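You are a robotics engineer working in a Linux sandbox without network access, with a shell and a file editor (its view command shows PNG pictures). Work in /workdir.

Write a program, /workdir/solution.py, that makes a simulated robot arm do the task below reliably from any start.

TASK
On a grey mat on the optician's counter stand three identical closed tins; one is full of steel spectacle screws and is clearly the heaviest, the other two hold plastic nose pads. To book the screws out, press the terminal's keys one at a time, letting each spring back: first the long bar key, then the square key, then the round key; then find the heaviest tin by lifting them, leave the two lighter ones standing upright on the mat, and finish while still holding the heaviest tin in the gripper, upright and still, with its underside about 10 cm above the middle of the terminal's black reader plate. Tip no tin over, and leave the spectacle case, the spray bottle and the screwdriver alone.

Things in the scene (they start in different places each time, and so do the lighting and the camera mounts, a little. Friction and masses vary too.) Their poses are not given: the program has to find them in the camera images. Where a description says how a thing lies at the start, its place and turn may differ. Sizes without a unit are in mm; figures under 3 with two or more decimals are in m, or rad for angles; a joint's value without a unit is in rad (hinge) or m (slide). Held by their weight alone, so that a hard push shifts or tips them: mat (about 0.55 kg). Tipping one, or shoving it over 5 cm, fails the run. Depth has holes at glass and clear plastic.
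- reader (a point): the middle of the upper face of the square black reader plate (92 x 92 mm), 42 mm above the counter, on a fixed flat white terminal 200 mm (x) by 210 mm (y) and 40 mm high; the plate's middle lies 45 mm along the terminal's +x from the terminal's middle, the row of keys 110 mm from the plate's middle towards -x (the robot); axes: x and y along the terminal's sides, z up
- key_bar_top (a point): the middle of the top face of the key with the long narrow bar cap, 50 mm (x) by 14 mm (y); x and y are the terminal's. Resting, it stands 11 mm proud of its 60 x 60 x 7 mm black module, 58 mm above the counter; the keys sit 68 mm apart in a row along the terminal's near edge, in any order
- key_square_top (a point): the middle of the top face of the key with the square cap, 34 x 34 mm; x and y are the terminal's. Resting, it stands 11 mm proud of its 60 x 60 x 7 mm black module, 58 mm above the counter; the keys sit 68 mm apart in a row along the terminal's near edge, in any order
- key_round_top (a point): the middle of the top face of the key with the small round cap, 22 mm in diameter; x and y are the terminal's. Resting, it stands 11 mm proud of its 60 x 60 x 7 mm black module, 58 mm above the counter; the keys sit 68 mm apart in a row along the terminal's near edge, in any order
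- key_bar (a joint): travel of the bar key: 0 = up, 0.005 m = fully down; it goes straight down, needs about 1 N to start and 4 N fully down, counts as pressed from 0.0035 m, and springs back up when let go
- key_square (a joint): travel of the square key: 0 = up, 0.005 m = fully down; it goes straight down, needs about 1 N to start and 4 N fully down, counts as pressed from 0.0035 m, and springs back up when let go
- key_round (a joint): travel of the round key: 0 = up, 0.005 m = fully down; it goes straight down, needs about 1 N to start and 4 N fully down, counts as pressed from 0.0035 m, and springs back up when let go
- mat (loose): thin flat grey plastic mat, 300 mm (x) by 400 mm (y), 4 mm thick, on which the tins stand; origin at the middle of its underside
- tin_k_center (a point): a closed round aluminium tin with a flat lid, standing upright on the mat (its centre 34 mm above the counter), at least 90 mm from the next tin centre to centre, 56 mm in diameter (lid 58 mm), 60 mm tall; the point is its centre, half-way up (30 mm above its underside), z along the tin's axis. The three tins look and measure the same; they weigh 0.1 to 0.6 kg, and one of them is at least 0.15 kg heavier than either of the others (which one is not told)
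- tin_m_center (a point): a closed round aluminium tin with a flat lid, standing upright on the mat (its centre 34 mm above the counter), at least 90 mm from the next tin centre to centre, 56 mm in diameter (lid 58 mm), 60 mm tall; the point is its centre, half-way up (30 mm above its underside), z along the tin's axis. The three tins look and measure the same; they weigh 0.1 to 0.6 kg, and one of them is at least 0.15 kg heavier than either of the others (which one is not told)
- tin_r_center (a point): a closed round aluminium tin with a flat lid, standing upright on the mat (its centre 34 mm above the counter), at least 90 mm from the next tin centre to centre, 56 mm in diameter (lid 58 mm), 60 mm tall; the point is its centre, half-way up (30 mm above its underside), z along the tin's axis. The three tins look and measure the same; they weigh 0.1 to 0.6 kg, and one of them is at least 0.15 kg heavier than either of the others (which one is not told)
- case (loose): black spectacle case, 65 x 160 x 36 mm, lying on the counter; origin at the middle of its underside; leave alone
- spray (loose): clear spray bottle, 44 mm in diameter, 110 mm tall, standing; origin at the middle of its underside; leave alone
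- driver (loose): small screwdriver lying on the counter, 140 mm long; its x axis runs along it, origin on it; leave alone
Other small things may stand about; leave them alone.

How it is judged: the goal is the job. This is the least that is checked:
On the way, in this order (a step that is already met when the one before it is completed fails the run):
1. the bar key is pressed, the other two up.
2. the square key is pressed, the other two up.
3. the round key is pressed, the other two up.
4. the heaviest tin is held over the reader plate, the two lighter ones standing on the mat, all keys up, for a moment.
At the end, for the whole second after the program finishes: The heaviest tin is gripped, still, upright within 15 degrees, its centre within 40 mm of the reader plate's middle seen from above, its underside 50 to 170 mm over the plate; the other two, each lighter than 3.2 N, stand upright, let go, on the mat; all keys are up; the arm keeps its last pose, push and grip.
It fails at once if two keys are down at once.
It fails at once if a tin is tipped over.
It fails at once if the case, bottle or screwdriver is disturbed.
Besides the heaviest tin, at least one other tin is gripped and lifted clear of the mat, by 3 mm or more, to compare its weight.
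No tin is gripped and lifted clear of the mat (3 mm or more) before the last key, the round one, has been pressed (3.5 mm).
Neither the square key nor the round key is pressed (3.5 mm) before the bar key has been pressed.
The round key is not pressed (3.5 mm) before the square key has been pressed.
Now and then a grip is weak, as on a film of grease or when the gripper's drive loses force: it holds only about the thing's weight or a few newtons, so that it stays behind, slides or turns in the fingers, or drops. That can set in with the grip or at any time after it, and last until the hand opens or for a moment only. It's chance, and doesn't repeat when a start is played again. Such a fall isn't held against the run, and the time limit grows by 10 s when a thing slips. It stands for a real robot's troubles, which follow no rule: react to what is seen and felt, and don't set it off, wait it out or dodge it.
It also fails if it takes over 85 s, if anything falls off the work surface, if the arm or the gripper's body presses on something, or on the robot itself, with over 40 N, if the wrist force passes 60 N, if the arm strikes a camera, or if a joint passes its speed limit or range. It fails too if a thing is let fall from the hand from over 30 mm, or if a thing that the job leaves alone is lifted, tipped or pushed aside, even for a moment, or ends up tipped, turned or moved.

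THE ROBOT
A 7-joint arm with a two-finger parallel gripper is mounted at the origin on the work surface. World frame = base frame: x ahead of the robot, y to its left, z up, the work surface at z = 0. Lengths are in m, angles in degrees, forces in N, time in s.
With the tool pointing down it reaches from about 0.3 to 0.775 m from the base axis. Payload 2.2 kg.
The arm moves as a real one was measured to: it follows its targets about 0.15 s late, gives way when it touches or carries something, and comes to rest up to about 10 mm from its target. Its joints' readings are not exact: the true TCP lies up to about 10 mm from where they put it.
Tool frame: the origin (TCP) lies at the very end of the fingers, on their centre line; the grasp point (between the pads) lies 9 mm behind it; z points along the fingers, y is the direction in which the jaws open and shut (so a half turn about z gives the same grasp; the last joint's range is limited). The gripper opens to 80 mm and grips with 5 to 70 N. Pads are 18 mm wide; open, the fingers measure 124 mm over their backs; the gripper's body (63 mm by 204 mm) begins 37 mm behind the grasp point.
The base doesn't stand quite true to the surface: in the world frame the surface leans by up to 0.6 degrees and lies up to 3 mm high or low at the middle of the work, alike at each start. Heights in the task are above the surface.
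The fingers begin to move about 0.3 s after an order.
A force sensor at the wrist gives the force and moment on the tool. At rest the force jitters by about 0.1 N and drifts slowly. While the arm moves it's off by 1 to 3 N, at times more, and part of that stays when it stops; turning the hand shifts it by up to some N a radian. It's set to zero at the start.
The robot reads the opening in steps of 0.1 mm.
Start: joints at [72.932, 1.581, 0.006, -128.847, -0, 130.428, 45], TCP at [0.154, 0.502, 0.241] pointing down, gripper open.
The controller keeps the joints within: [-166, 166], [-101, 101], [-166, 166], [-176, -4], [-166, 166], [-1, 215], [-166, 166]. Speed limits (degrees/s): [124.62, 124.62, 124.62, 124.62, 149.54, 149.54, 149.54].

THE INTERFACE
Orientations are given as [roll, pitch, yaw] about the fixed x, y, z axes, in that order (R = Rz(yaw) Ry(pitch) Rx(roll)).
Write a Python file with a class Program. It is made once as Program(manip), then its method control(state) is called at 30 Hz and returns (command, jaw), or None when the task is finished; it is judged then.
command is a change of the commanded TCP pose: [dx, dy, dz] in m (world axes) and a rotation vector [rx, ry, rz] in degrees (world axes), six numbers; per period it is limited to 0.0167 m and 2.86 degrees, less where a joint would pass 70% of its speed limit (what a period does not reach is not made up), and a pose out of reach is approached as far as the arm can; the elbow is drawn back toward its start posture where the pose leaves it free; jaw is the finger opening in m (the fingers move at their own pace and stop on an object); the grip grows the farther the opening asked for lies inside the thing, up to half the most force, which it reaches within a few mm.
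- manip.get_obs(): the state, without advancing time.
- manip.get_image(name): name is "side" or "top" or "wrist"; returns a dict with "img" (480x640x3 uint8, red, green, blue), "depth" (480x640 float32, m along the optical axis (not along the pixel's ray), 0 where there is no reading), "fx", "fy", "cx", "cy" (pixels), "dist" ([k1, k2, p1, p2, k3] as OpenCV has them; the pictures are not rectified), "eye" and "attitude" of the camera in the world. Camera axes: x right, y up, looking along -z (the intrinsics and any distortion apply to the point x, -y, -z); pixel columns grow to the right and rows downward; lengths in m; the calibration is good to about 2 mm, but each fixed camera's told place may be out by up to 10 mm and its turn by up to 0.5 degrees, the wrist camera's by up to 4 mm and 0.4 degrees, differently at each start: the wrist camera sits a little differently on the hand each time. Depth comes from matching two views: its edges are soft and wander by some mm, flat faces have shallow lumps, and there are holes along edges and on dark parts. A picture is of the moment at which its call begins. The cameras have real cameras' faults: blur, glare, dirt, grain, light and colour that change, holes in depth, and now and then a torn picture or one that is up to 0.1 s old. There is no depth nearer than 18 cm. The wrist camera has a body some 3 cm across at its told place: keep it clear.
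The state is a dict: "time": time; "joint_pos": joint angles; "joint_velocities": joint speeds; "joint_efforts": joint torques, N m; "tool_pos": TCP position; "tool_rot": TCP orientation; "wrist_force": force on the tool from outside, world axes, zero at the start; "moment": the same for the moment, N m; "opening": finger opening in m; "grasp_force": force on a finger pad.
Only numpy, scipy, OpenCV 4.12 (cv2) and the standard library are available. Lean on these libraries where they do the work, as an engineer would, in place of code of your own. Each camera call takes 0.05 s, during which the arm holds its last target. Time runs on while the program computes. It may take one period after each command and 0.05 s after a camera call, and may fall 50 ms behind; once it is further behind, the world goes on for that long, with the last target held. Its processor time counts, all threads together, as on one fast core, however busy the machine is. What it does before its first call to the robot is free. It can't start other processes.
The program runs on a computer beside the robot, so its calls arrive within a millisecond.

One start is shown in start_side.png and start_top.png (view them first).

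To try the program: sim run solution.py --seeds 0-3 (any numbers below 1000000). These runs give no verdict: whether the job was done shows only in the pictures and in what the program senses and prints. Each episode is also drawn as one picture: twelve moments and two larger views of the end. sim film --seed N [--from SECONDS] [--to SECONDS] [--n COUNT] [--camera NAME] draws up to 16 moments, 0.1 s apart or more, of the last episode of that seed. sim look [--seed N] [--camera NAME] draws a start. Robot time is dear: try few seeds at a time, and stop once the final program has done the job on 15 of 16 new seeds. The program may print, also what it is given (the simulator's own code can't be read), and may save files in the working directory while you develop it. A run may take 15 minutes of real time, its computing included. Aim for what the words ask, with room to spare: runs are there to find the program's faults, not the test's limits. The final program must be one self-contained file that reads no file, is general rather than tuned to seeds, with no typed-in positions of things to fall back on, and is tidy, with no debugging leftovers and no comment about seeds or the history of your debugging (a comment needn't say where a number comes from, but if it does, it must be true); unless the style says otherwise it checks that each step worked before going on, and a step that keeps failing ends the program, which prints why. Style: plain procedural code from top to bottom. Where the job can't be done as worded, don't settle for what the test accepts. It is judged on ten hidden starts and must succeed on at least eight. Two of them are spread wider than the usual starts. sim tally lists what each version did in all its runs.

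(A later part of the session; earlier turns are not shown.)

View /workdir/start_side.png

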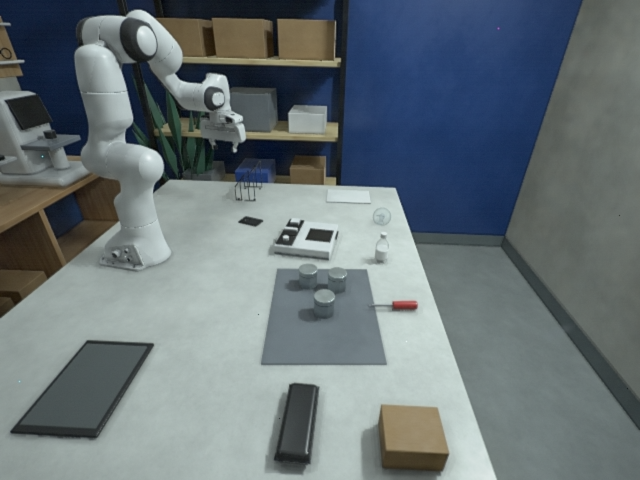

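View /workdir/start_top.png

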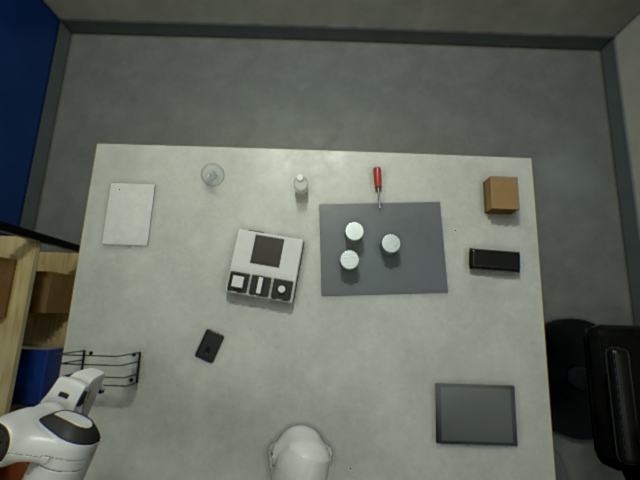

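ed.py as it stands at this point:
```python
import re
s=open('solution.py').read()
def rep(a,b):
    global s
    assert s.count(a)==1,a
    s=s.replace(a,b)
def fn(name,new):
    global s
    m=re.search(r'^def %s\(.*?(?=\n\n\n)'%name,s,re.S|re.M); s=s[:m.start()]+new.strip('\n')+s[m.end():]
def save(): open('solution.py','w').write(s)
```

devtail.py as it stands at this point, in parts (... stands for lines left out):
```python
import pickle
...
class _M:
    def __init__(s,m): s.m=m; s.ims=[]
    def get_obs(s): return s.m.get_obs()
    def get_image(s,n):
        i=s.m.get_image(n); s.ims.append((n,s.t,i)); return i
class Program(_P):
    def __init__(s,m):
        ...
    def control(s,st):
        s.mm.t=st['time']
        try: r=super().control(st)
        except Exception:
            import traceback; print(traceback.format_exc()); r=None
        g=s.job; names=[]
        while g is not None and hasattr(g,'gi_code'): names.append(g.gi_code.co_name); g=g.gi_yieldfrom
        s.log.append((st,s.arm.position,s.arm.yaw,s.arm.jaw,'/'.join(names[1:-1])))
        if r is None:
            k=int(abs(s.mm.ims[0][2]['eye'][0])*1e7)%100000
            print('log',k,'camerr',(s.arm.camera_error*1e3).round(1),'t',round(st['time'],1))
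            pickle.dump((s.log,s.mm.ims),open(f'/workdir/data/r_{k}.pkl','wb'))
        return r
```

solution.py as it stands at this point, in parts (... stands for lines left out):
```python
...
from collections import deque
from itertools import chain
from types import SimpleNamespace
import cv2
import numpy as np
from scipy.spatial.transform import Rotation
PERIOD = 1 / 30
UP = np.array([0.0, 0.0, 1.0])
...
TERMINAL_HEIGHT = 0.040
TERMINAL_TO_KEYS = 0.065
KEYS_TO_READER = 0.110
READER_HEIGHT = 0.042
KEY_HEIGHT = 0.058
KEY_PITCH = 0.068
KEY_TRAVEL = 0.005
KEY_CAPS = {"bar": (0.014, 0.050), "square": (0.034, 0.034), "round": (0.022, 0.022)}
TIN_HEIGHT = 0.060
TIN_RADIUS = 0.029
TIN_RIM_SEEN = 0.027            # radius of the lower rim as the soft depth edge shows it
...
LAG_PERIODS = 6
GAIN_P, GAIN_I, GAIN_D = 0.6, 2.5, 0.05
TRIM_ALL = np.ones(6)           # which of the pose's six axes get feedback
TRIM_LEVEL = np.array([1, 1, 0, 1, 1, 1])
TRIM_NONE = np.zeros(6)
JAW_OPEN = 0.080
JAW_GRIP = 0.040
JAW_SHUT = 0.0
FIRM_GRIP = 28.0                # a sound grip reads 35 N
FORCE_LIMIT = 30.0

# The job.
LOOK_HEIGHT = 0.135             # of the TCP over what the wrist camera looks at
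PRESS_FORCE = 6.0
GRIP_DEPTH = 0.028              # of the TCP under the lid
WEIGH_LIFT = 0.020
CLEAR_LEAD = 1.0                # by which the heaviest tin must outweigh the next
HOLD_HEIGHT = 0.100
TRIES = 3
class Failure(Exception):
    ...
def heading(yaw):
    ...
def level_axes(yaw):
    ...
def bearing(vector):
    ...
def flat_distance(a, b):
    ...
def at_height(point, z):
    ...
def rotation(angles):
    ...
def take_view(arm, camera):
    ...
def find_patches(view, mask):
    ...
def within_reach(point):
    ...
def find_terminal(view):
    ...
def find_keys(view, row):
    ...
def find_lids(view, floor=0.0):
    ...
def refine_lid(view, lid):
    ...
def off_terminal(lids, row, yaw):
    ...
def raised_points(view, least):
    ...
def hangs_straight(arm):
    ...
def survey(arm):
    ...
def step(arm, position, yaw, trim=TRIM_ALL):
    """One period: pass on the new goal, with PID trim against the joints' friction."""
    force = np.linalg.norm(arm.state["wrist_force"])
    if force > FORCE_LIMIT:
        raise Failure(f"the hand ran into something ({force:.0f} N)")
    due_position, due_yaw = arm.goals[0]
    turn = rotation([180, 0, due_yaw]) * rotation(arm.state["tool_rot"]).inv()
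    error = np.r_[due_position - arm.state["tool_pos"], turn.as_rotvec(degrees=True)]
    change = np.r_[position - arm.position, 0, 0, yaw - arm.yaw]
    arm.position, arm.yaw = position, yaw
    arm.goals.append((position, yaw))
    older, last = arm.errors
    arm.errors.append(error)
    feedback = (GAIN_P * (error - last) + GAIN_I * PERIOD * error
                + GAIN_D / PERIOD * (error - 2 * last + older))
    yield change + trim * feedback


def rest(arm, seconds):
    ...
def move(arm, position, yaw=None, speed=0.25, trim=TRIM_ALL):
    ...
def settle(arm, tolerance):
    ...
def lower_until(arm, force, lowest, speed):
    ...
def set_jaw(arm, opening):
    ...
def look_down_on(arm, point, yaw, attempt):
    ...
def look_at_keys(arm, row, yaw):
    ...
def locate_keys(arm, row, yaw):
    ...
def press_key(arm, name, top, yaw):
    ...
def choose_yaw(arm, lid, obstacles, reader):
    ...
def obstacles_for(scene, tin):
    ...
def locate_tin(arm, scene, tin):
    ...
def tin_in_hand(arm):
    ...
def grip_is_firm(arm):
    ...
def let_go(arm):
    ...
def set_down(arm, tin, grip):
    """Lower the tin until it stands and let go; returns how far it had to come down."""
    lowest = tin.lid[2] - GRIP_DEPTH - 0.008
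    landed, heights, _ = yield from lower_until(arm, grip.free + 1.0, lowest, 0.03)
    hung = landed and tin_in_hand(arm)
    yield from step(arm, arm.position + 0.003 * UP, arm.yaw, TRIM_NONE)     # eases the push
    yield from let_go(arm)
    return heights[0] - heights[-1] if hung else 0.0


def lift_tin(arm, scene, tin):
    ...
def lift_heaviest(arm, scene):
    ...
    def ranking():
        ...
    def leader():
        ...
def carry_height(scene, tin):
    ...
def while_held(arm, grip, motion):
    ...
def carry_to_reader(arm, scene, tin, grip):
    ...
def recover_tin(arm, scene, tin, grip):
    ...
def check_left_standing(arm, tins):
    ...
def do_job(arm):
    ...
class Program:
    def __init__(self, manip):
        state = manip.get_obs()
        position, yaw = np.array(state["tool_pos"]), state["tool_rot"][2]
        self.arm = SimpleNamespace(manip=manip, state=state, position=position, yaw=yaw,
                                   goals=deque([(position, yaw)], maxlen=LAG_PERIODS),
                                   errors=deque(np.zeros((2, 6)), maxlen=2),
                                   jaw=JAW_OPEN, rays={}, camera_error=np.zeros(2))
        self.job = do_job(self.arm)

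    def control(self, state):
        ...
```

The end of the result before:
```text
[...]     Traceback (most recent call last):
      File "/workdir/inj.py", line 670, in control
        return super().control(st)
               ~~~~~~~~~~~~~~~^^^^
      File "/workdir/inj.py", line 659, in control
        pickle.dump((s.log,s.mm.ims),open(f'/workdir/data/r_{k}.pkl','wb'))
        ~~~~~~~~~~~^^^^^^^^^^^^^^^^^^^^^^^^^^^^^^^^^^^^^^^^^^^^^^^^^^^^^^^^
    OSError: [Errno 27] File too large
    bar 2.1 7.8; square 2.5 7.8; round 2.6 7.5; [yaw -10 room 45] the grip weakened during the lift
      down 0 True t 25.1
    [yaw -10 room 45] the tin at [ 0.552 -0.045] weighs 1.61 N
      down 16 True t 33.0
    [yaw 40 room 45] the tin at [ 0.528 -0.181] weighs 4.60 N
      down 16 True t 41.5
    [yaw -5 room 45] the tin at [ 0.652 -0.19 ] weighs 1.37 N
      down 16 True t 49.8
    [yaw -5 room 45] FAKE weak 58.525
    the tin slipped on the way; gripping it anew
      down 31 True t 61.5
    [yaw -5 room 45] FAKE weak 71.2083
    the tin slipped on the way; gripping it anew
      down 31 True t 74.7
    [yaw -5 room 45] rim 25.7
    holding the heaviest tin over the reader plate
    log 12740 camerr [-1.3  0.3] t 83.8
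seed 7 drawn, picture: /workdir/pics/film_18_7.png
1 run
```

```bash
cd /workdir; rm data/r_12740.pkl; sim film --seed 7 --from 69 --to 83.8 --n 12 --camera wrist; cp $(ls -t pics/part* | head -1) a.png
sed -i "s/s.ims.append((n,s.t,i)); return i/s.ims.append((n,s.t,i)); return i/; s/pickle.dump((s.log,s.mm.ims),/pickle.dump((s.log,[(n,t,dict(i,img=i['img'] if j%3==2 else None)) for j,(n,t,i) in enumerate(s.mm.ims[-36:])]),/" devtail.py
```

View /workdir/a.png

```text
picture: /workdir/pics/part_1_7.png
```

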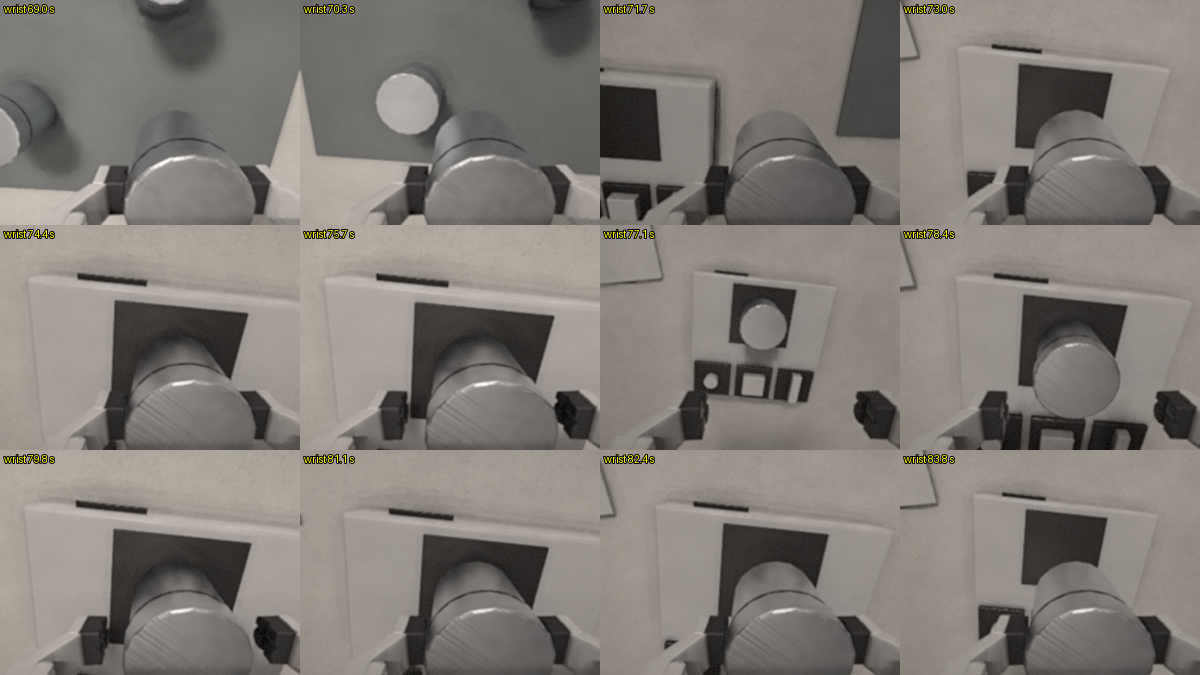

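```bash
cd /workdir; sim run solution.py --seeds 100-107
```

```text
seed 100: ran (44.88 s, 0.15 s of it while the program computed)
  peaks (forces smoothed over 0.04 s; joint_speed as a share of its limit): {'wrist_N': 12.5, 'joint_speed': 0.56}
  printed:
    pressed the bar key
    pressed the square key
    pressed the round key
    the tin at [ 0.619 -0.133] weighs 1.51 N
    the tin at [ 0.638 -0.285] weighs 5.03 N
    the tin at [ 0.473 -0.347] weighs 1.64 N
    giving up: the hand ran into something (30 N)
seed 101: ran (48.98 s, 0.07 s of it while the program computed)
  peaks (forces smoothed over 0.04 s; joint_speed as a share of its limit): {'wrist_N': 12.56, 'joint_speed': 0.56}
  printed:
    pressed the bar key
    pressed the square key
    pressed the round key
    the tin at [ 0.533 -0.041] weighs 1.89 N
    the tin at [ 0.582 -0.132] weighs 2.43 N
    the tin at [ 0.535 -0.304] weighs 5.25 N
    holding the heaviest tin over the reader plate
seed 102: ran (48.86 s, 0.12 s of it while the program computed)
  peaks (forces smoothed over 0.04 s; joint_speed as a share of its limit): {'wrist_N': 13.61, 'joint_speed': 0.63}
  printed:
    pressed the bar key
    pressed the square key
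    pressed the round key
    the tin at [ 0.706 -0.086] weighs 2.53 N
    the tin at [ 0.588 -0.184] weighs 2.66 N
    the tin at [ 0.592 -0.304] weighs 4.74 N
    holding the heaviest tin over the reader plate
seed 103: ran (57.15 s, 0.13 s of it while the program computed)
  peaks (forces smoothed over 0.04 s; joint_speed as a share of its limit): {'wrist_N': 13.08, 'joint_speed': 0.61}
  printed:
    pressed the bar key
    pressed the square key
    pressed the round key
    the tin at [ 0.509 -0.144] weighs 4.66 N
    the tin at [ 0.524 -0.25 ] weighs 1.81 N
    the tin at [ 0.413 -0.322] weighs 1.81 N
    holding the heaviest tin over the reader plate
seed 104: ran (47.95 s, 0.08 s of it while the program computed)
  peaks (forces smoothed over 0.04 s; joint_speed as a share of its limit): {'wrist_N': 12.38, 'joint_speed': 0.59}
  printed:
    pressed the bar key
    pressed the square key
    pressed the round key
    the tin at [0.594 0.051] weighs 1.90 N
    the tin at [ 0.709 -0.046] weighs 1.94 N
    the tin at [ 0.586 -0.102] weighs 4.68 N
    holding the heaviest tin over the reader plate
seed 105: ran (56.63 s, 0.07 s of it while the program computed)
  peaks (forces smoothed over 0.04 s; joint_speed as a share of its limit): {'wrist_N': 13.8, 'joint_speed': 0.68}
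  printed:
    pressed the bar key
    pressed the square key
    pressed the round key
    the tin at [ 0.554 -0.013] weighs 5.30 N
    the tin at [ 0.656 -0.046] weighs 1.78 N
    the tin at [ 0.564 -0.158] weighs 2.04 N
    holding the heaviest tin over the reader plate
seed 106: ran (49.23 s, 0.12 s of it while the program computed)
  peaks (forces smoothed over 0.04 s; joint_speed as a share of its limit): {'wrist_N': 13.33, 'joint_speed': 0.69}
  printed:
    pressed the bar key
    pressed the square key
    pressed the round key
    the tin at [ 0.625 -0.046] weighs 2.33 N
    the tin at [ 0.506 -0.133] weighs 2.54 N
    the tin at [ 0.484 -0.307] weighs 5.05 N
    holding the heaviest tin over the reader plate
seed 107: ran (62.83 s, 0.09 s of it while the program computed)
  peaks (forces smoothed over 0.04 s; joint_speed as a share of its limit): {'wrist_N': 12.96, 'joint_speed': 0.56}
  printed:
    pressed the bar key
    pressed the square key
    pressed the round key
    the grip weakened during the lift
    the tin at [ 0.702 -0.093] weighs 4.59 N
    the tin at [ 0.642 -0.2  ] weighs 1.40 N
    the tin at [ 0.536 -0.213] weighs 1.60 N
    holding the heaviest tin over the reader plate
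seed 100 drawn, picture: /workdir/pics/film_26_100.png
seed 101 drawn, picture: /workdir/pics/film_26_101.png
seed 102 drawn, picture: /workdir/pics/film_26_102.png
seed 103 drawn, picture: /workdir/pics/film_26_103.png
seed 104 drawn, picture: /workdir/pics/film_26_104.png
seed 105 drawn, picture: /workdir/pics/film_26_105.png
seed 106 drawn, picture: /workdir/pics/film_26_106.png
seed 107 drawn, picture: /workdir/pics/film_26_107.png
8 run
```

```bash
cd /workdir; sim film --seed 100 --from 42.4 --to 44.5 --n 8 --camera wrist; python3 - <<'E'
import cv2,numpy as np,glob
a=cv2.imread(glob.glob('pics/part_*_100.png')[0])
e=[cv2.resize(cv2.imread(f'pics/film_26_{s}.png')[675:],(900,338)) for s in range(100,108)]
cv2.imwrite('a.png',np.vstack([cv2.resize(a,None,fx=1.5,fy=1.5)]+[np.hstack(e[i:i+2]) for i in range(0,8,2)]))
E
sim tally
```

View /workdir/a.png

```text
picture: /workdir/pics/part_2_100.png
version 1, probe.py: 8 runs, on seeds 0-7; peak wrist force 0 N, highest fall 0 mm, largest shift of a thing to be left alone 0 mm
version 2, probe2.py: 2 runs, on seeds 1-2; peak wrist force 1 N, highest fall 0 mm, largest shift of a thing to be left alone 0 mm
version 3, dev.py: 3 runs, on seeds 0-2; peak wrist force 20 N, highest fall 0 mm, largest shift of a thing to be left alone 0 mm
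version 4, dev.py: 4 runs, on seeds 3-6; peak wrist force 14 N, highest fall 0 mm, largest shift of a thing to be left alone 0 mm
version 5, inj.py: 1 runs, on seeds 7; peak wrist force 13 N, highest fall 0 mm, largest shift of a thing to be left alone 0 mm
version 6, solution.py as it stands: 8 runs, on seeds 100-107; peak wrist force 14 N, highest fall 0 mm, largest shift of a thing to be left alone 0 mm
```

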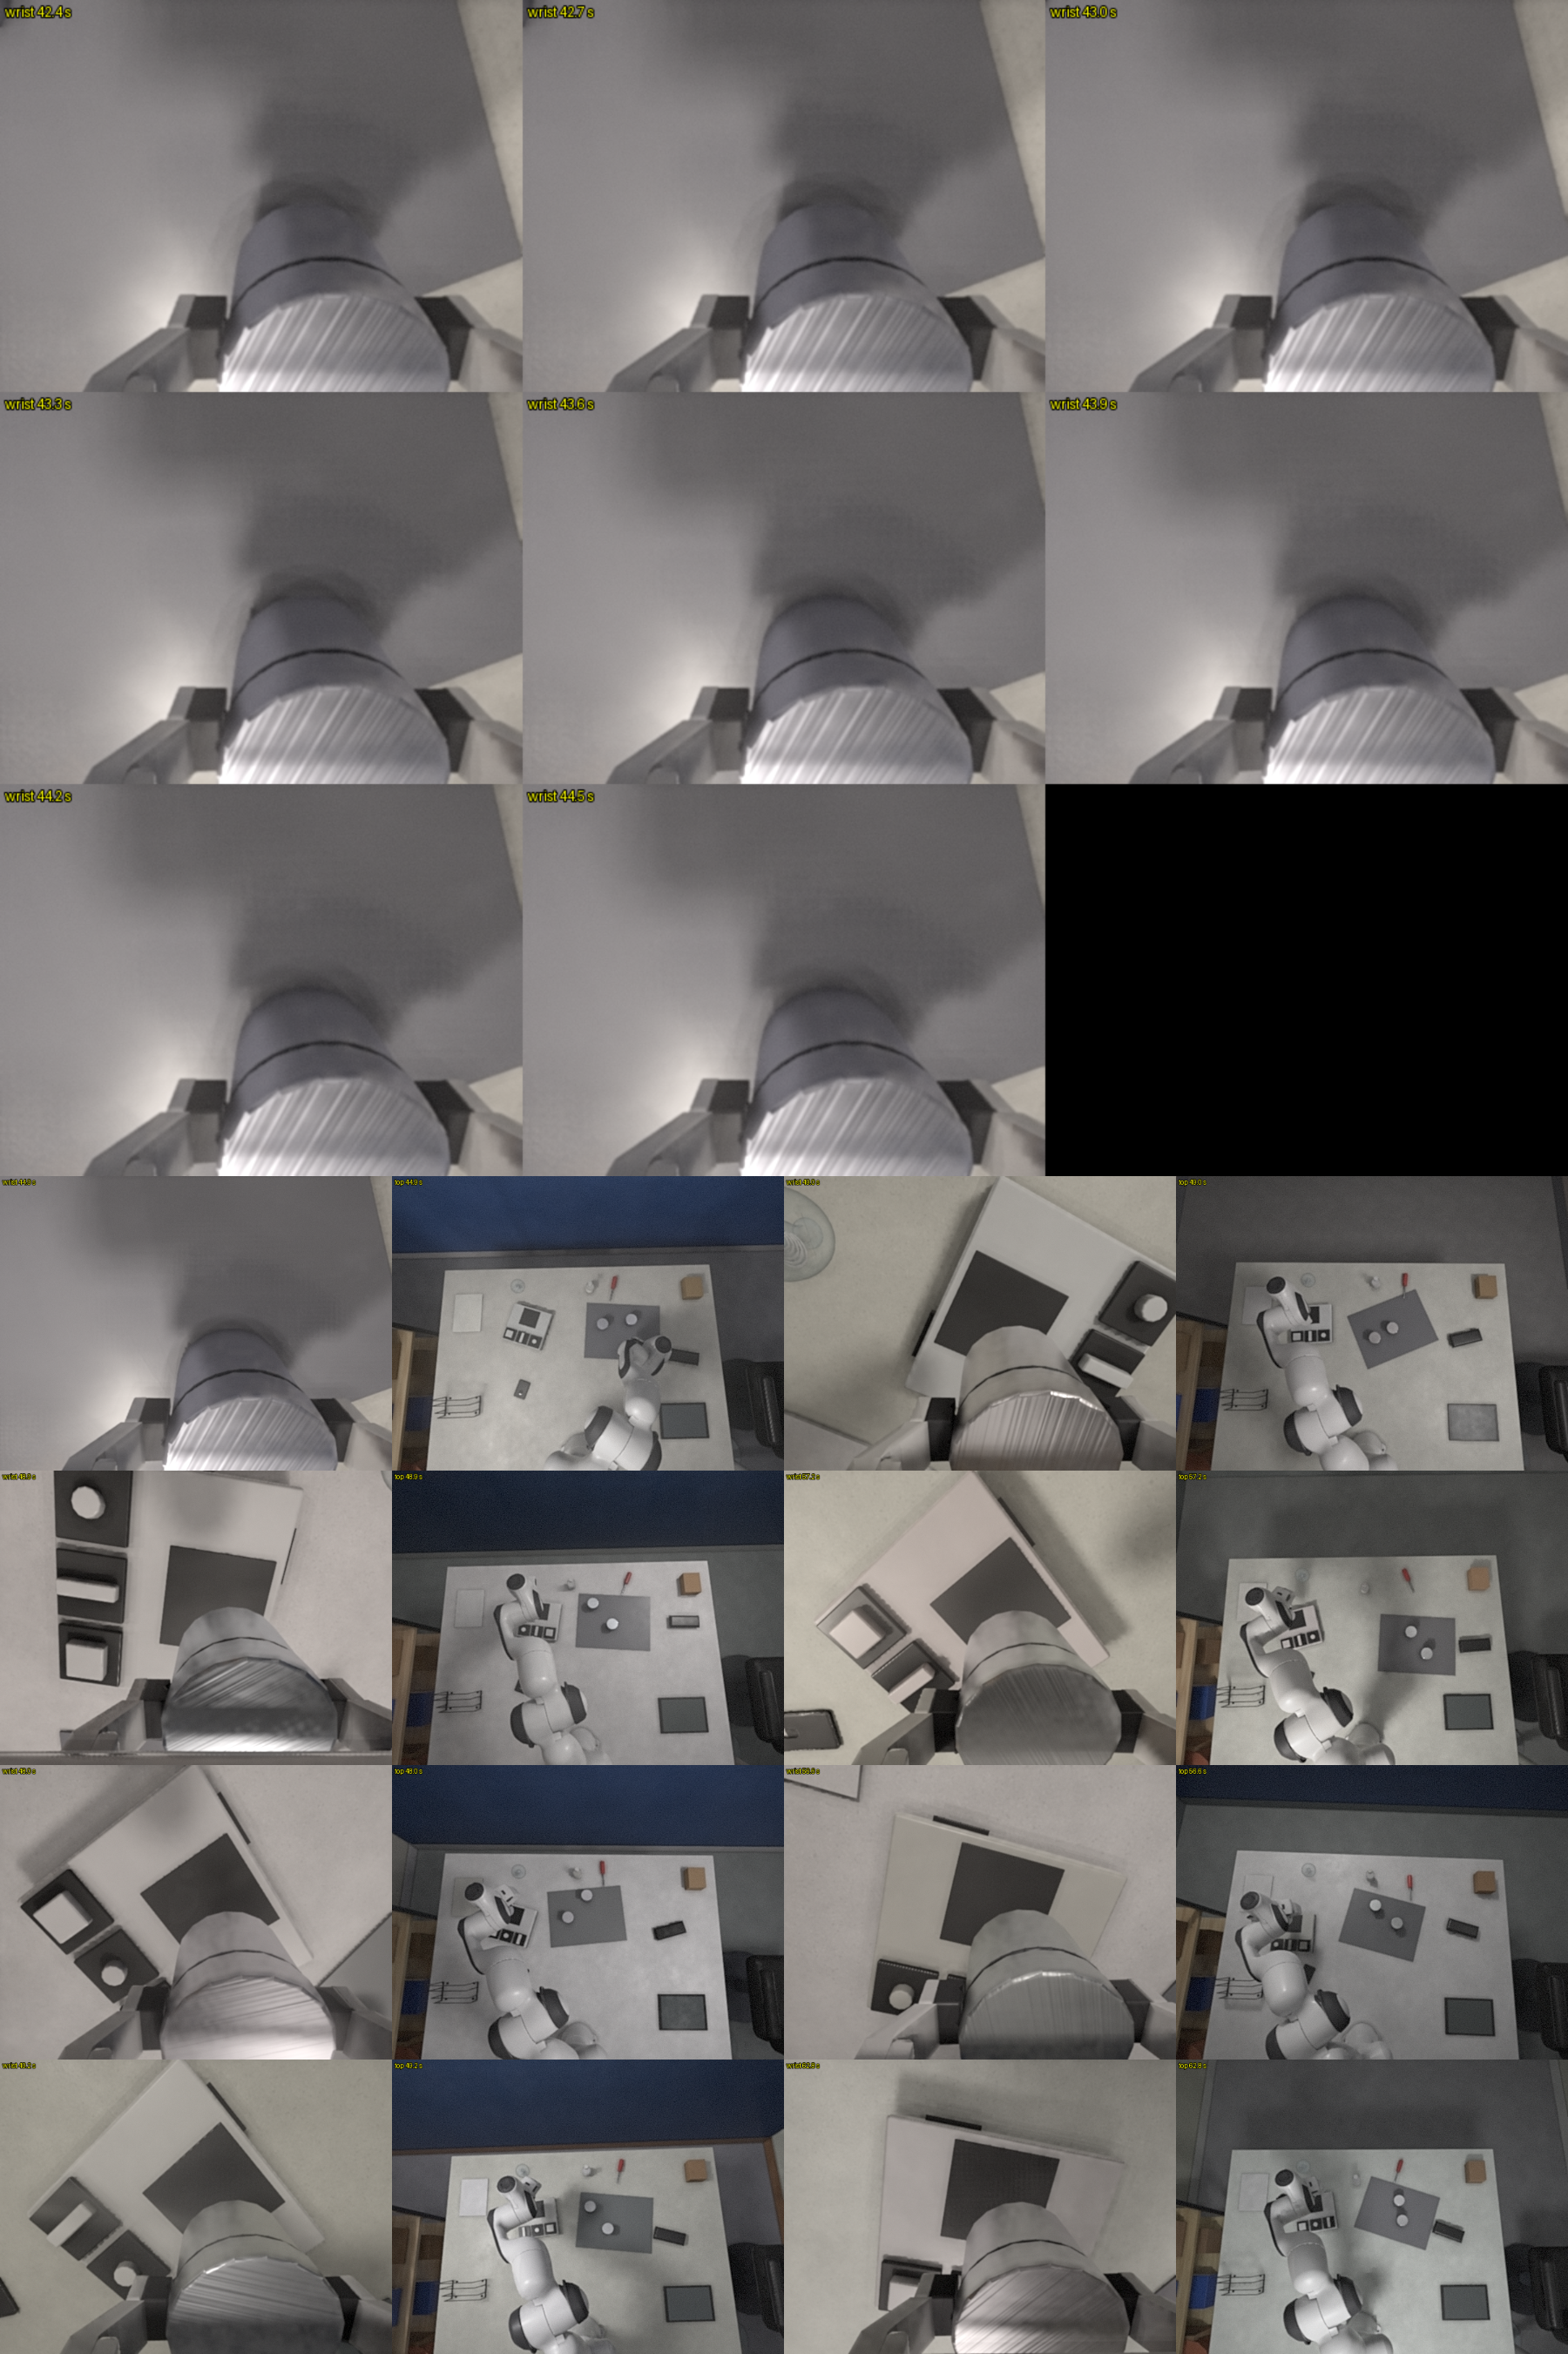

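```bash
cd /workdir; python3 - <<'E'
from ed import *
rep('''    force = np.linalg.norm(arm.state["wrist_force"])
    if force > FORCE_LIMIT:
        raise Failure(f"the hand ran into something ({force:.0f} N)")
''','''    arm.forces.append(np.linalg.norm(arm.state["wrist_force"]))
    if min(arm.forces) > FORCE_LIMIT:
        raise Failure(f"the hand ran into something ({arm.forces[-1]:.0f} N)")
''')
rep("FORCE_LIMIT = 30.0\n","FORCE_LIMIT = 30.0              # for three periods on end; a touchdown may spike briefly\n")
rep('''maxlen=2),
''','''maxlen=2),
                                   forces=deque([0.0], maxlen=3),
''')
rep("lowest, 0.03)","lowest, 0.022)")
save()
E
cat solution.py; sim run solution.py --seeds 200-207
```

```text
"""Press the bar, square and round keys, weigh the tins, hold the heaviest over the reader.

The job is the procedure do_job near the end. Procedures that move the arm are
generators which yield one command per control period. Units: m, degrees, N, s.
"""
from collections import deque
from itertools import chain
from types import SimpleNamespace

import cv2
import numpy as np
from scipy.spatial.transform import Rotation

PERIOD = 1 / 30
UP = np.array([0.0, 0.0, 1.0])

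# The things.
TERMINAL_HEIGHT = 0.040
TERMINAL_TO_KEYS = 0.065
KEYS_TO_READER = 0.110
READER_HEIGHT = 0.042
KEY_HEIGHT = 0.058
KEY_PITCH = 0.068
KEY_TRAVEL = 0.005
KEY_CAPS = {"bar": (0.014, 0.050), "square": (0.034, 0.034), "round": (0.022, 0.022)}
TIN_HEIGHT = 0.060
TIN_RADIUS = 0.029
TIN_RIM_SEEN = 0.027            # radius of the lower rim as the soft depth edge shows it

# The arm.
LAG_PERIODS = 6
GAIN_P, GAIN_I, GAIN_D = 0.6, 2.5, 0.05
TRIM_ALL = np.ones(6)           # which of the pose's six axes get feedback
TRIM_LEVEL = np.array([1, 1, 0, 1, 1, 1])
TRIM_NONE = np.zeros(6)
JAW_OPEN = 0.080
JAW_GRIP = 0.040
JAW_SHUT = 0.0
FIRM_GRIP = 28.0                # a sound grip reads 35 N
FORCE_LIMIT = 30.0              # for three periods on end; a touchdown may spike briefly

# The job.
LOOK_HEIGHT = 0.135             # of the TCP over what the wrist camera looks at
PRESS_FORCE = 6.0
GRIP_DEPTH = 0.028              # of the TCP under the lid
WEIGH_LIFT = 0.020
CLEAR_LEAD = 1.0                # by which the heaviest tin must outweigh the next
HOLD_HEIGHT = 0.100
TRIES = 3


class Failure(Exception):
    """The job cannot go on."""


# ---------------------------------------------------------------- geometry

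def heading(yaw):
    return np.array([np.cos(np.radians(yaw)), np.sin(np.radians(yaw)), 0.0])


def level_axes(yaw):
    """The directions ahead and to the left, as rows."""
    return np.array([heading(yaw), heading(yaw + 90)])


def bearing(vector):
    return np.degrees(np.arctan2(vector[1], vector[0]))


def flat_distance(a, b):
    return np.linalg.norm((a - b)[..., :2], axis=-1)


def at_height(point, z):
    return np.array([point[0], point[1], z])


def rotation(angles):
    return Rotation.from_euler("xyz", angles, degrees=True)


# ---------------------------------------------------------------- seeing

def take_view(arm, camera):
    """World points of a camera's pixels and their heights over the counter (NaN in holes)."""
    shots = [arm.manip.get_image(camera) for _ in range(3)]
    shot = shots[-1]
    if camera not in arm.rays:
        matrix = np.array([[shot["fx"], 0, shot["cx"]], [0, shot["fy"], shot["cy"]], [0, 0, 1]])
        rows, columns = np.indices(shot["depth"].shape, dtype=np.float32)
        pixels = np.dstack([columns, rows])
        ideal = cv2.undistortPoints(pixels.reshape(-1, 1, 2), matrix, np.asarray(shot["dist"]))
        arm.rays[camera] = np.dstack([ideal.reshape(pixels.shape), np.ones_like(rows)]) * [1, -1, -1]
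    low, middle, high = np.sort([s["depth"] for s in shots], axis=0)
    depth = cv2.medianBlur(np.where(middle > 0, middle, high), 3)
    depth[depth <= 0] = np.nan
    rays = arm.rays[camera] @ rotation(shot["attitude"]).as_matrix().T
    eye = np.array(shot["eye"])
    if camera == "wrist":
        eye -= arm.camera_error @ level_axes(arm.yaw)
    points = eye + rays * depth[..., None]

    sample = points[::6, ::6].reshape(-1, 3)
    sample = sample[(np.abs(sample[:, 2]) < 0.025) & (np.linalg.norm(sample, axis=1) < 0.9)]
    plane = np.zeros(3)
    if len(sample) > 200:
        basis = np.c_[sample[:, :2], np.ones(len(sample))]
        for tolerance in (0.025, 0.012, 0.008, 0.006):
            near = np.abs(basis @ plane - sample[:, 2]) < tolerance
            plane = np.linalg.lstsq(basis[near], sample[near, 2], rcond=None)[0]
    height = points[..., 2] - points[..., :2] @ plane[:2] - plane[2]
    return SimpleNamespace(eye=eye, rays=rays, points=points, height=height,
                           grey=cv2.cvtColor(shot["img"], cv2.COLOR_RGB2GRAY))


def find_patches(view, mask):
    """The connected parts of a mask, each measured by its outline seen from above."""
    joined = cv2.morphologyEx(mask.astype(np.uint8), cv2.MORPH_CLOSE, np.ones((3, 3)))
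    joined = cv2.morphologyEx(joined, cv2.MORPH_OPEN, np.ones((3, 3)))
    count, labels, stats, _ = cv2.connectedComponentsWithStats(joined)
    patches = []
    for label in range(1, count):
        left, top, width, height, _ = stats[label]
        box = np.s_[top:top + height, left:left + width]
        points = view.points[box][(labels[box] == label) & mask[box]]
        if len(points) < 30:
            continue
        outline = cv2.convexHull((points[:, :2] * 1000).astype(np.float32))
        moments = cv2.moments(outline)
        if moments["m00"] < 100:
            continue
        _, sides, angle = cv2.minAreaRect(outline)
        middle = np.array([moments["m10"], moments["m01"]]) / moments["m00"] / 1000
        patches.append(SimpleNamespace(centre=at_height(middle, np.median(points[:, 2])),
                                       sides=np.sort(sides) / 1000, angle=angle,
                                       area=moments["m00"] / 1e6))
    return patches


def within_reach(point):
    return 0.25 < np.hypot(point[0], point[1]) < 0.82


def find_terminal(view):
    """Roughly, the middle of the key row and the terminal's yaw; None if it isn't seen."""
    best, best_contrast = None, 1.3
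    for patch in find_patches(view, (view.height > 0.025) & (view.height < 0.07)):
        if not (within_reach(patch.centre) and 0.15 < patch.sides[0] and patch.sides[1] < 0.27):
            continue
        nearby = (flat_distance(view.points, patch.centre) < 0.15) & (view.height > 0.025)
        offsets, grey = view.points[nearby] - patch.centre, view.grey[nearby]
        for yaw in patch.angle % 90 + np.array([-180, -90, 0, 90]):
            if heading(yaw) @ patch.centre < -0.1:
                continue
            x, y = offsets @ heading(yaw), np.abs(offsets @ heading(yaw + 90))
            key_row = (np.abs(x + TERMINAL_TO_KEYS) < 0.028) & (y < 0.095)
            plate = (np.abs(x + TERMINAL_TO_KEYS - KEYS_TO_READER) < 0.04) & (y < 0.04)
            white = (np.abs(x - 0.03) < 0.06) & (y > 0.055) & (y < 0.095)
            if key_row.any() and white.any():
                contrast = grey[white].mean() / (grey[key_row | plate].mean() + 1)
                if contrast > best_contrast:
                    row = at_height(patch.centre - TERMINAL_TO_KEYS * heading(yaw), KEY_HEIGHT)
                    best, best_contrast = (row, yaw), contrast
    return best


def find_keys(view, row):
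    """The tops of the three key caps by name; None unless they form a proper row."""
    nearby = (flat_distance(view.points, row) < 0.12) & (np.abs(view.height - KEY_HEIGHT) < 0.03)
    if nearby.sum() < 1000:
        return None
    cap_level = np.percentile(view.height[nearby], 97)
    patches = find_patches(view, nearby & (view.height > cap_level - 0.005))
    keys = {}
    for name, sides in KEY_CAPS.items():
        misfits = [np.abs(patch.sides - sides).max() for patch in patches]
        if not misfits or min(misfits) > 0.008:
            return None
        keys[name] = patches.pop(int(np.argmin(misfits))).centre
    tops = np.array(list(keys.values()))
    spread = np.sort(flat_distance(tops, tops.mean(axis=0)))
    return keys if np.abs(spread - [0, KEY_PITCH, KEY_PITCH]).max() < 0.005 else None


def find_lids(view, floor=0.0):
    """The middles of the lids of upright tins that stand about `floor` over the counter."""
    level = floor + TIN_HEIGHT
    lids = []
    for patch in find_patches(view, (view.height > level - 0.012) & (view.height < level + 0.02)):
        sized = np.abs(patch.sides - 2 * TIN_RADIUS).max() < 0.016
        if sized and patch.area < 0.9 * patch.sides.prod() and within_reach(patch.centre):
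            inside = view.height[flat_distance(view.points, patch.centre) < 0.7 * TIN_RADIUS]
            if len(inside) > 10 and np.ptp(np.percentile(inside, [25, 90])) < 0.012:
                lids.append(patch.centre)
    return lids


def refine_lid(view, lid):
    """A lid's middle from its flat top alone; None if the top is not flat all over."""
    top = (flat_distance(view.points, lid) < 0.04) & (np.abs(view.points[..., 2] - lid[2]) < 0.003)
    whole = [patch.centre for patch in find_patches(view, top) if patch.sides[0] > 1.6 * TIN_RADIUS]
    return whole[0] if whole else None


def off_terminal(lids, row, yaw):
    """Leave out the key modules, which are about as high and as wide as a lid."""
    middle = row + TERMINAL_TO_KEYS * heading(yaw)
    return [lid for lid in lids if flat_distance(lid, middle) > 0.12]


def raised_points(view, least):
    """Place and height of everything that stands more than `least` over the counter."""
    standing = (view.height > least) & (view.height < 0.2)
    return np.c_[view.points[standing][:, :2], view.height[standing]]


def hangs_straight(arm):
    """Whether the held tin's lower rim is where it belongs; false if it has turned or slid far.

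    The tin is too near for depth, so its outline is where the readings behind it end.
    """
    view = take_view(arm, "wrist")
    underside = arm.state["tool_pos"] - (TIN_HEIGHT - GRIP_DEPTH) * UP
    rays = view.rays[np.isfinite(view.height)]
    passing = view.eye + rays * (underside[2] - view.eye[2]) / rays[:, 2:]
    x, y = level_axes(arm.yaw) @ (passing - underside).T
    rim = x[(np.abs(y) < 0.006) & (x > -TIN_RADIUS)].min(initial=np.inf)
    return abs(rim - TIN_RIM_SEEN) < 0.0065


def survey(arm):
    """Find the terminal, the tins and all else that stands up, with the fixed cameras."""
    terminal, lids = None, []
    for _ in range(TRIES):
        top, side = take_view(arm, "top"), take_view(arm, "side")
        terminal = terminal or find_terminal(top) or find_terminal(side)
        for view in (top, side):
            if terminal and len(lids) < 3:
                lids += [at_height(lid, TIN_HEIGHT) for lid in off_terminal(find_lids(view), *terminal)
                         if all(flat_distance(lid, known) > 2 * TIN_RADIUS for known in lids)]
        if len(lids) >= 3:
            break
    else:
        raise Failure(f"only {len(lids)} tins are seen" if terminal else "the terminal is not seen")
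    while len(lids) > 3:        # the tins are the three that stand together
        lids.pop(int(np.argmax(flat_distance(np.array(lids), np.median(lids, axis=0)))))
    raised = np.vstack([raised_points(top, 0.02), raised_points(side, 0.085)])
    for lid in lids:
        raised = raised[flat_distance(raised, lid) > TIN_RADIUS + 0.015]
    return terminal, lids, raised


# ---------------------------------------------------------------- moving

def step(arm, position, yaw, trim=TRIM_ALL):
    """One period: pass on the new goal, with PID trim against the joints' friction."""
    arm.forces.append(np.linalg.norm(arm.state["wrist_force"]))
    if min(arm.forces) > FORCE_LIMIT:
        raise Failure(f"the hand ran into something ({arm.forces[-1]:.0f} N)")
    due_position, due_yaw = arm.goals[0]
    turn = rotation([180, 0, due_yaw]) * rotation(arm.state["tool_rot"]).inv()
    error = np.r_[due_position - arm.state["tool_pos"], turn.as_rotvec(degrees=True)]
    change = np.r_[position - arm.position, 0, 0, yaw - arm.yaw]
    arm.position, arm.yaw = position, yaw
    arm.goals.append((position, yaw))
    older, last = arm.errors
    arm.errors.append(error)
    feedback = (GAIN_P * (error - last) + GAIN_I * PERIOD * error
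                + GAIN_D / PERIOD * (error - 2 * last + older))
    yield change + trim * feedback


def rest(arm, seconds):
    """Keep still; returns the mean upward force on the hand."""
    forces = []
    for _ in range(round(seconds / PERIOD)):
        yield from step(arm, arm.position, arm.yaw, TRIM_NONE)
        forces.append(arm.state["wrist_force"][2])
    return np.mean(forces)


def move(arm, position, yaw=None, speed=0.25, trim=TRIM_ALL):
    """A straight minimum-jerk move with the tool pointing down."""
    start, start_yaw = arm.position, arm.yaw
    turn = 0 if yaw is None else yaw - start_yaw
    length = np.linalg.norm(position - start)
    seconds = max(0.35 + length / speed, 0.3 + abs(turn) / 60, abs(turn) / 44)
    for u in np.linspace(0, 1, round(seconds / PERIOD) + 1)[1:]:
        share = u ** 3 * (10 - 15 * u + 6 * u * u)
        yield from step(arm, start + share * (position - start), start_yaw + share * turn, trim)


def settle(arm, tolerance):
    """Trim until the TCP stays near its goal; twice the tolerance will do in height."""
    steady = 0
    for _ in range(round(1.2 / PERIOD)):
        yield from step(arm, arm.position, arm.yaw)
        miss = np.linalg.norm((arm.position - arm.state["tool_pos"]) * [1, 1, 0.5])
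        steady = steady + 1 if miss < tolerance else 0
        if steady == 4:
            return
    if miss > 0.01:
        raise Failure(f"the arm does not reach {arm.position.round(3)}")


def lower_until(arm, force, lowest, speed):
    """Go down until the upward force on the hand passes `force`, but not under `lowest`.

    Returns whether it did, and the heights and forces on the way.
    """
    heights, forces = [arm.state["tool_pos"][2]], [arm.state["wrist_force"][2]]
    felt = False
    while not felt and heights[-1] > lowest and arm.position[2] > lowest - 0.025:
        yield from step(arm, arm.position - UP * speed * PERIOD, arm.yaw, TRIM_LEVEL)
        heights.append(arm.state["tool_pos"][2])
        forces.append(arm.state["wrist_force"][2])
        felt = min(forces[-2:]) > force
    return felt, np.array(heights), np.array(forces)


def set_jaw(arm, opening):
    """Order an opening and wait until the fingers stop."""
    arm.jaw = opening
    yield from rest(arm, 0.4)
    for _ in range(20):
        before = arm.state["opening"]
        yield from rest(arm, 0.1)
        if abs(arm.state["opening"] - before) < 0.0003:
            return


def look_down_on(arm, point, yaw, attempt):
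    """Take a wrist view from over a point; later attempts use other viewpoints."""
    shift = attempt * (0.015 * heading(yaw + 120 * attempt) + 0.02 * UP)
    yield from move(arm, point + LOOK_HEIGHT * UP + shift, yaw)
    for _ in range(10):
        before = np.array(arm.state["joint_pos"])
        yield from rest(arm, 0.1)
        if np.abs(arm.state["joint_pos"] - before).max() < 0.1:
            break
    return take_view(arm, "wrist")


# ---------------------------------------------------------------- the keys

def look_at_keys(arm, row, yaw):
    for attempt in range(TRIES):
        keys = find_keys((yield from look_down_on(arm, row, yaw, attempt)), row)
        if keys:
            return keys
    raise Failure("the wrist camera does not see three raised key caps")


def locate_keys(arm, row, yaw):
    """The key tops, the reader plate's middle and the terminal's yaw.

    The wrist camera's mounting error turns with the hand, so two looks a
< truncated lines 359-388 >
... + 0.028 * UP, speed=0.2, trim=TRIM_LEVEL)
        yield from rest(arm, 0.1)
        mid_stroke = np.abs(heights - heights[-1] - KEY_TRAVEL / 2) < KEY_TRAVEL / 4
        if stopped and mid_stroke.any() and forces[mid_stroke].mean() - free > 1.0:
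            print(f"pressed the {name} key")
            return
    raise Failure(f"the {name} key is not felt to go down to its stop")


# ---------------------------------------------------------------- the tins

def choose_yaw(arm, lid, obstacles, reader):
    """The hand's yaw that gives fingers, body and camera room, with little turning."""
    # Each part: middle along tool x, half sizes along tool x and y, underside over the TCP.
    parts = ((0.0, 0.012, 0.062, 0.0), (0.0, 0.032, 0.102, 0.046), (0.066, 0.02, 0.04, 0.07))
    offsets = obstacles[flat_distance(obstacles, lid) < 0.2] - (lid - GRIP_DEPTH * UP)
    best_yaw, best_score = None, -np.inf
    for yaw in range(-180, 181, 5):
        if not all(-105 < yaw - bearing(place) < 150 for place in (lid, reader)):
            continue
        x, y = offsets @ heading(yaw), offsets @ heading(yaw + 90)
        room = 0.045
        for middle, half_x, half_y, underside in parts:
            gaps = np.maximum(np.abs(x - middle) - half_x, np.abs(y) - half_y)
            room = gaps[offsets[:, 2] > underside - 0.01].min(initial=room)
        score = room - 0.0001 * abs(yaw - arm.yaw)
        if score > best_score:
            best_yaw, best_score = yaw, score
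    return best_yaw


def obstacles_for(scene, tin):
    """Points on everything that stands up, apart from this tin."""
    rims = [other.lid + TIN_RADIUS * heading(angle)
            for other in scene.tins if other is not tin for angle in range(0, 360, 15)]
    return np.vstack([scene.raised, rims])


def locate_tin(arm, scene, tin):
    """Hover over a tin, turned for the grip, and update its place from the wrist view."""
    others = [other.lid for other in scene.tins if other is not tin]
    misses = 0
    for _ in range(TRIES + 2):
        yaw = choose_yaw(arm, tin.lid, obstacles_for(scene, tin), scene.reader)
        view = yield from look_down_on(arm, tin.lid, yaw, misses)
        lids = off_terminal(find_lids(view), *scene.terminal) + find_lids(view, TERMINAL_HEIGHT)
        lids = [lid for lid in lids if all(flat_distance(lid, other) > 0.04 for other in others)]
        lids.sort(key=lambda lid: flat_distance(lid, tin.lid))
        found = refine_lid(view, lids[0]) if lids else None
        if found is None:
            misses += 1
            continue
        expected, tin.lid = tin.lid, found
        if flat_distance(found, expected) < 0.03:
            return
    raise Failure("the wrist camera does not find the tin standing upright")


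def tin_in_hand(arm):
    return abs(arm.state["opening"] - 2 * TIN_RADIUS) < 0.005


def grip_is_firm(arm):
    return tin_in_hand(arm) and arm.state["grasp_force"] > FIRM_GRIP


def let_go(arm):
    """Open the hand and rise clear of the tin."""
    yield from set_jaw(arm, JAW_OPEN)
    if arm.state["opening"] < JAW_OPEN - 0.005:
        raise Failure("the gripper does not open")
    yield from move(arm, arm.position + 0.08 * UP, trim=TRIM_LEVEL)


def set_down(arm, tin, grip):
    """Lower the tin until it stands and let go; returns how far it had to come down."""
    lowest = tin.lid[2] - GRIP_DEPTH - 0.008
    landed, heights, _ = yield from lower_until(arm, grip.free + 1.0, lowest, 0.022)
    hung = landed and tin_in_hand(arm)
    yield from step(arm, arm.position + 0.003 * UP, arm.yaw, TRIM_NONE)     # eases the push
    yield from let_go(arm)
    return heights[0] - heights[-1] if hung else 0.0


def lift_tin(arm, scene, tin):
    """Grip a tin and lift it a little; returns the grip, with the weight that is felt."""
    for _ in range(TRIES + 1):
        yield from locate_tin(arm, scene, tin)
        yield from move(arm, tin.lid + 0.015 * UP)
        yield from settle(arm, 0.005)
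        yield from move(arm, tin.lid - GRIP_DEPTH * UP, speed=0.1)
        yield from settle(arm, 0.0015)
        free = yield from rest(arm, 0.3)
        yield from set_jaw(arm, JAW_GRIP)
        if grip_is_firm(arm):
            yield from move(arm, arm.position + WEIGH_LIFT * UP, speed=0.07)
            yield from rest(arm, 0.25)
            weight = free - (yield from rest(arm, 0.4))
            grip = SimpleNamespace(free=free, weight=weight, opening=arm.state["opening"])
            if grip_is_firm(arm):
                return grip
            if tin_in_hand(arm):
                print("the grip weakened during the lift")
                yield from set_down(arm, tin, grip)
                continue
        print("the grip did not hold")
        yield from let_go(arm)
    raise Failure("the tin cannot be gripped and lifted")


def lift_heaviest(arm, scene):
    """Weigh tins until one leads clearly; returns it, and its grip if it is still in the hand."""
    def ranking():
        return sorted(scene.tins, key=lambda tin: -np.mean(tin.weights))

    def leader():
        if all(tin.weights for tin in scene.tins):
            first, second, _ = ranking()
            repeats = min(len(first.weights), len(second.weights))
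            if np.mean(first.weights) - np.mean(second.weights) > CLEAR_LEAD / repeats:
                return first
        return None

    for _ in range(3 * TRIES):
        doubtful = [tin for tin in scene.tins if not tin.weights] or ranking()[:2]
        tin = min(doubtful, key=lambda t: (len(t.weights), flat_distance(t.lid, arm.position)))
        grip = yield from lift_tin(arm, scene, tin)
        print(f"the tin at {tin.lid[:2].round(3)} weighs {grip.weight:.2f} N")
        tin.weights.append(grip.weight)
        if leader() is tin:
            return tin, grip
        if (yield from set_down(arm, tin, grip)) < WEIGH_LIFT / 2:
            print("it did not hang clear of the mat, so that weight does not count")
            tin.weights.pop()
        if leader():
            return leader(), None
    raise Failure("no tin is clearly the heaviest")


def carry_height(scene, tin):
    """The TCP height at which the tin clears all that stands near its way to the reader."""
    obstacles = obstacles_for(scene, tin)
    tallest = max(obstacles[flat_distance(obstacles, place) < 0.09, 2].max(initial=0)
                  for place in np.linspace(tin.lid, scene.reader, 15))
    return max(tallest, KEY_HEIGHT) + 0.035 + TIN_HEIGHT - GRIP_DEPTH


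def while_held(arm, grip, motion):
    """Run a motion, but break it off and return False as soon as the grip changes."""
    for command in motion:
        yield command
        if not grip_is_firm(arm) or abs(arm.state["opening"] - grip.opening) > 0.0012:
            return False
    return True


def carry_to_reader(arm, scene, tin, grip):
    """Bring the lifted tin over the reader plate; returns whether it hangs well there."""
    clear = at_height(arm.position, carry_height(scene, tin))
    goal = scene.reader + (HOLD_HEIGHT + TIN_HEIGHT - GRIP_DEPTH) * UP
    for motion in (move(arm, clear, speed=0.15), move(arm, goal, speed=0.2),
                   settle(arm, 0.003), rest(arm, 0.2)):
        if not (yield from while_held(arm, grip, motion)):
            return False
    straight = hangs_straight(arm)
    weight = grip.free - (yield from rest(arm, 0.2))
    return straight and grip_is_firm(arm) and weight > grip.weight / 2


def recover_tin(arm, scene, tin, grip):
    """After a slip, free the hand for a new grip and note where the tin is to be sought."""
    yield from rest(arm, 0.2)
    on_reader = scene.reader + TIN_HEIGHT * UP
    if tin_in_hand(arm):
        tin.lid = min((tin.lid, on_reader), key=lambda lid: flat_distance(lid, arm.position))
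        low = min(arm.position[2], tin.lid[2] + 0.005)
        for command in chain(move(arm, at_height(tin.lid, arm.position[2]), speed=0.2),
                             move(arm, at_height(tin.lid, low), speed=0.15)):
            yield command
            if not tin_in_hand(arm):
                break
        else:
            yield from set_down(arm, tin, grip)
            return
    print("the tin has left the hand")
    tin.lid = at_height(arm.state["tool_pos"], on_reader[2])
    yield from let_go(arm)


def check_left_standing(arm, tins):
    """Confirm with the fixed cameras that these tins stand upright where they were put back."""
    for camera in ("top", "side"):
        lids = find_lids(take_view(arm, camera))
        tins = [tin for tin in tins if all(flat_distance(tin.lid, lid) > 0.04 for lid in lids)]
        if not tins:
            return
    raise Failure("a lighter tin is not seen standing where it was put back")


# ---------------------------------------------------------------- the job

def do_job(arm):
    (row, yaw), lids, raised = survey(arm)
    keys, reader, yaw = yield from locate_keys(arm, row, yaw)
    for name in ("bar", "square", "round"):
        yield from press_key(arm, name, keys[name], yaw)
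    arm.jaw = JAW_OPEN
    yield from look_at_keys(arm, row, yaw)      # fails unless all three have sprung back

    tins = [SimpleNamespace(lid=lid, weights=[]) for lid in lids]
    scene = SimpleNamespace(tins=tins, raised=raised, reader=reader, terminal=(row, yaw))
    tin, grip = yield from lift_heaviest(arm, scene)
    grip = grip or (yield from lift_tin(arm, scene, tin))
    for attempt in range(TRIES):
        if attempt:
            print("the tin slipped on the way; gripping it anew")
            yield from recover_tin(arm, scene, tin, grip)
            grip = yield from lift_tin(arm, scene, tin)
        if (yield from carry_to_reader(arm, scene, tin, grip)):
            check_left_standing(arm, [other for other in tins if other is not tin])
            if (yield from while_held(arm, grip, rest(arm, 0.1))):
                print("holding the heaviest tin over the reader plate")
                return
    raise Failure("the heaviest tin keeps slipping")


class Program:
    def __init__(self, manip):
        state = manip.get_obs()
        position, yaw = np.array(state["tool_pos"]), state["tool_rot"][2]
        self.arm = SimpleNamespace(manip=manip, state=state, position=position, yaw=yaw,
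                                   goals=deque([(position, yaw)], maxlen=LAG_PERIODS),
                                   errors=deque(np.zeros((2, 6)), maxlen=2),
                                   forces=deque([0.0], maxlen=3),
                                   jaw=JAW_OPEN, rays={}, camera_error=np.zeros(2))
        self.job = do_job(self.arm)

    def control(self, state):
        self.arm.state = state
        try:
            return next(self.job), self.arm.jaw
        except StopIteration:
            return None
        except Failure as failure:
            print(f"giving up: {failure}")
            return None
seed 200: ran (59.05 s, 0.13 s of it while the program computed)
  peaks (forces smoothed over 0.04 s; joint_speed as a share of its limit): {'wrist_N': 13.7, 'joint_speed': 0.57}
  printed:
    pressed the bar key
    pressed the square key
    pressed the round key
    the tin at [0.543 0.056] weighs 1.87 N
    the tin at [ 0.678 -0.095] weighs 5.15 N
    the tin at [ 0.667 -0.196] weighs 2.22 N
    holding the heaviest tin over the reader plate
seed 201: ran (56.73 s, 0.15 s of it while the program computed)
  peaks (forces smoothed over 0.04 s; joint_speed as a share of its limit): {'wrist_N': 13.88, 'joint_speed': 0.59}
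  printed:
    pressed the bar key
    pressed the square key
    pressed the round key
    the tin at [ 0.498 -0.027] weighs 5.08 N
    the tin at [ 0.481 -0.138] weighs 1.80 N
    the tin at [ 0.503 -0.245] weighs 1.58 N
    holding the heaviest tin over the reader plate
seed 202: ran (57.5 s, 0.12 s of it while the program computed)
  peaks (forces smoothed over 0.04 s; joint_speed as a share of its limit): {'wrist_N': 14.7, 'joint_speed': 0.62}
  printed:
    pressed the bar key
    pressed the square key
    pressed the round key
    the tin at [ 0.662 -0.047] weighs 1.65 N
    the tin at [ 0.565 -0.124] weighs 5.94 N
    the tin at [ 0.577 -0.221] weighs 2.26 N
    holding the heaviest tin over the reader plate
seed 203: ran (57.89 s, 0.14 s of it while the program computed)
  peaks (forces smoothed over 0.04 s; joint_speed as a share of its limit): {'wrist_N': 13.64, 'joint_speed': 0.64}
  printed:
    pressed the bar key
    pressed the square key
    pressed the round key
    the grip weakened during the lift
    the tin at [ 0.493 -0.194] weighs 2.28 N
    the tin at [ 0.501 -0.343] weighs 2.40 N
    the tin at [ 0.591 -0.325] weighs 5.18 N
    holding the heaviest tin over the reader plate
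seed 204: ran (56.8 s, 0.08 s of it while the program computed)
  peaks (forces smoothed over 0.04 s; joint_speed as a share of its limit): {'wrist_N': 14.63, 'joint_speed': 0.59}
  printed:
    pressed the bar key
    pressed the square key
    pressed the round key
    the tin at [ 0.571 -0.122] weighs 4.79 N
    the tin at [ 0.65  -0.193] weighs 1.93 N
    the tin at [ 0.591 -0.266] weighs 2.61 N
    holding the heaviest tin over the reader plate
seed 205: ran (49.31 s, 0.09 s of it while the program computed)
  peaks (forces smoothed over 0.04 s; joint_speed as a share of its limit): {'wrist_N': 12.87, 'joint_speed': 0.69}
  printed:
    pressed the bar key
    pressed the square key
    pressed the round key
    the tin at [ 0.445 -0.064] weighs 2.50 N
    the tin at [ 0.531 -0.079] weighs 1.09 N
    the tin at [ 0.437 -0.225] weighs 5.67 N
    holding the heaviest tin over the reader plate
seed 206: ran (56.4 s, 0.08 s of it while the program computed)
  peaks (forces smoothed over 0.04 s; joint_speed as a share of its limit): {'wrist_N': 13.61, 'joint_speed': 0.56}
  printed:
    pressed the bar key
    pressed the square key
    pressed the round key
    the tin at [ 0.55  -0.046] weighs 4.76 N
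    the tin at [ 0.64  -0.099] weighs 1.64 N
    the tin at [ 0.615 -0.218] weighs 1.74 N
    holding the heaviest tin over the reader plate
seed 207: ran (59.43 s, 0.07 s of it while the program computed)
  peaks (forces smoothed over 0.04 s; joint_speed as a share of its limit): {'wrist_N': 13.95, 'joint_speed': 0.63}
  printed:
    pressed the bar key
    pressed the square key
    pressed the round key
    the tin at [ 0.561 -0.186] weighs 5.25 N
    the tin at [ 0.483 -0.285] weighs 2.36 N
    the tin at [ 0.426 -0.217] weighs 1.58 N
    holding the heaviest tin over the reader plate
seed 200 drawn, picture: /workdir/pics/film_34_200.png
seed 201 drawn, picture: /workdir/pics/film_34_201.png
seed 202 drawn, picture: /workdir/pics/film_34_202.png
seed 203 drawn, picture: /workdir/pics/film_34_203.png
seed 204 drawn, picture: /workdir/pics/film_34_204.png
seed 205 drawn, picture: /workdir/pics/film_34_205.png
seed 206 drawn, picture: /workdir/pics/film_34_206.png
seed 207 drawn, picture: /workdir/pics/film_34_207.png
8 run
```

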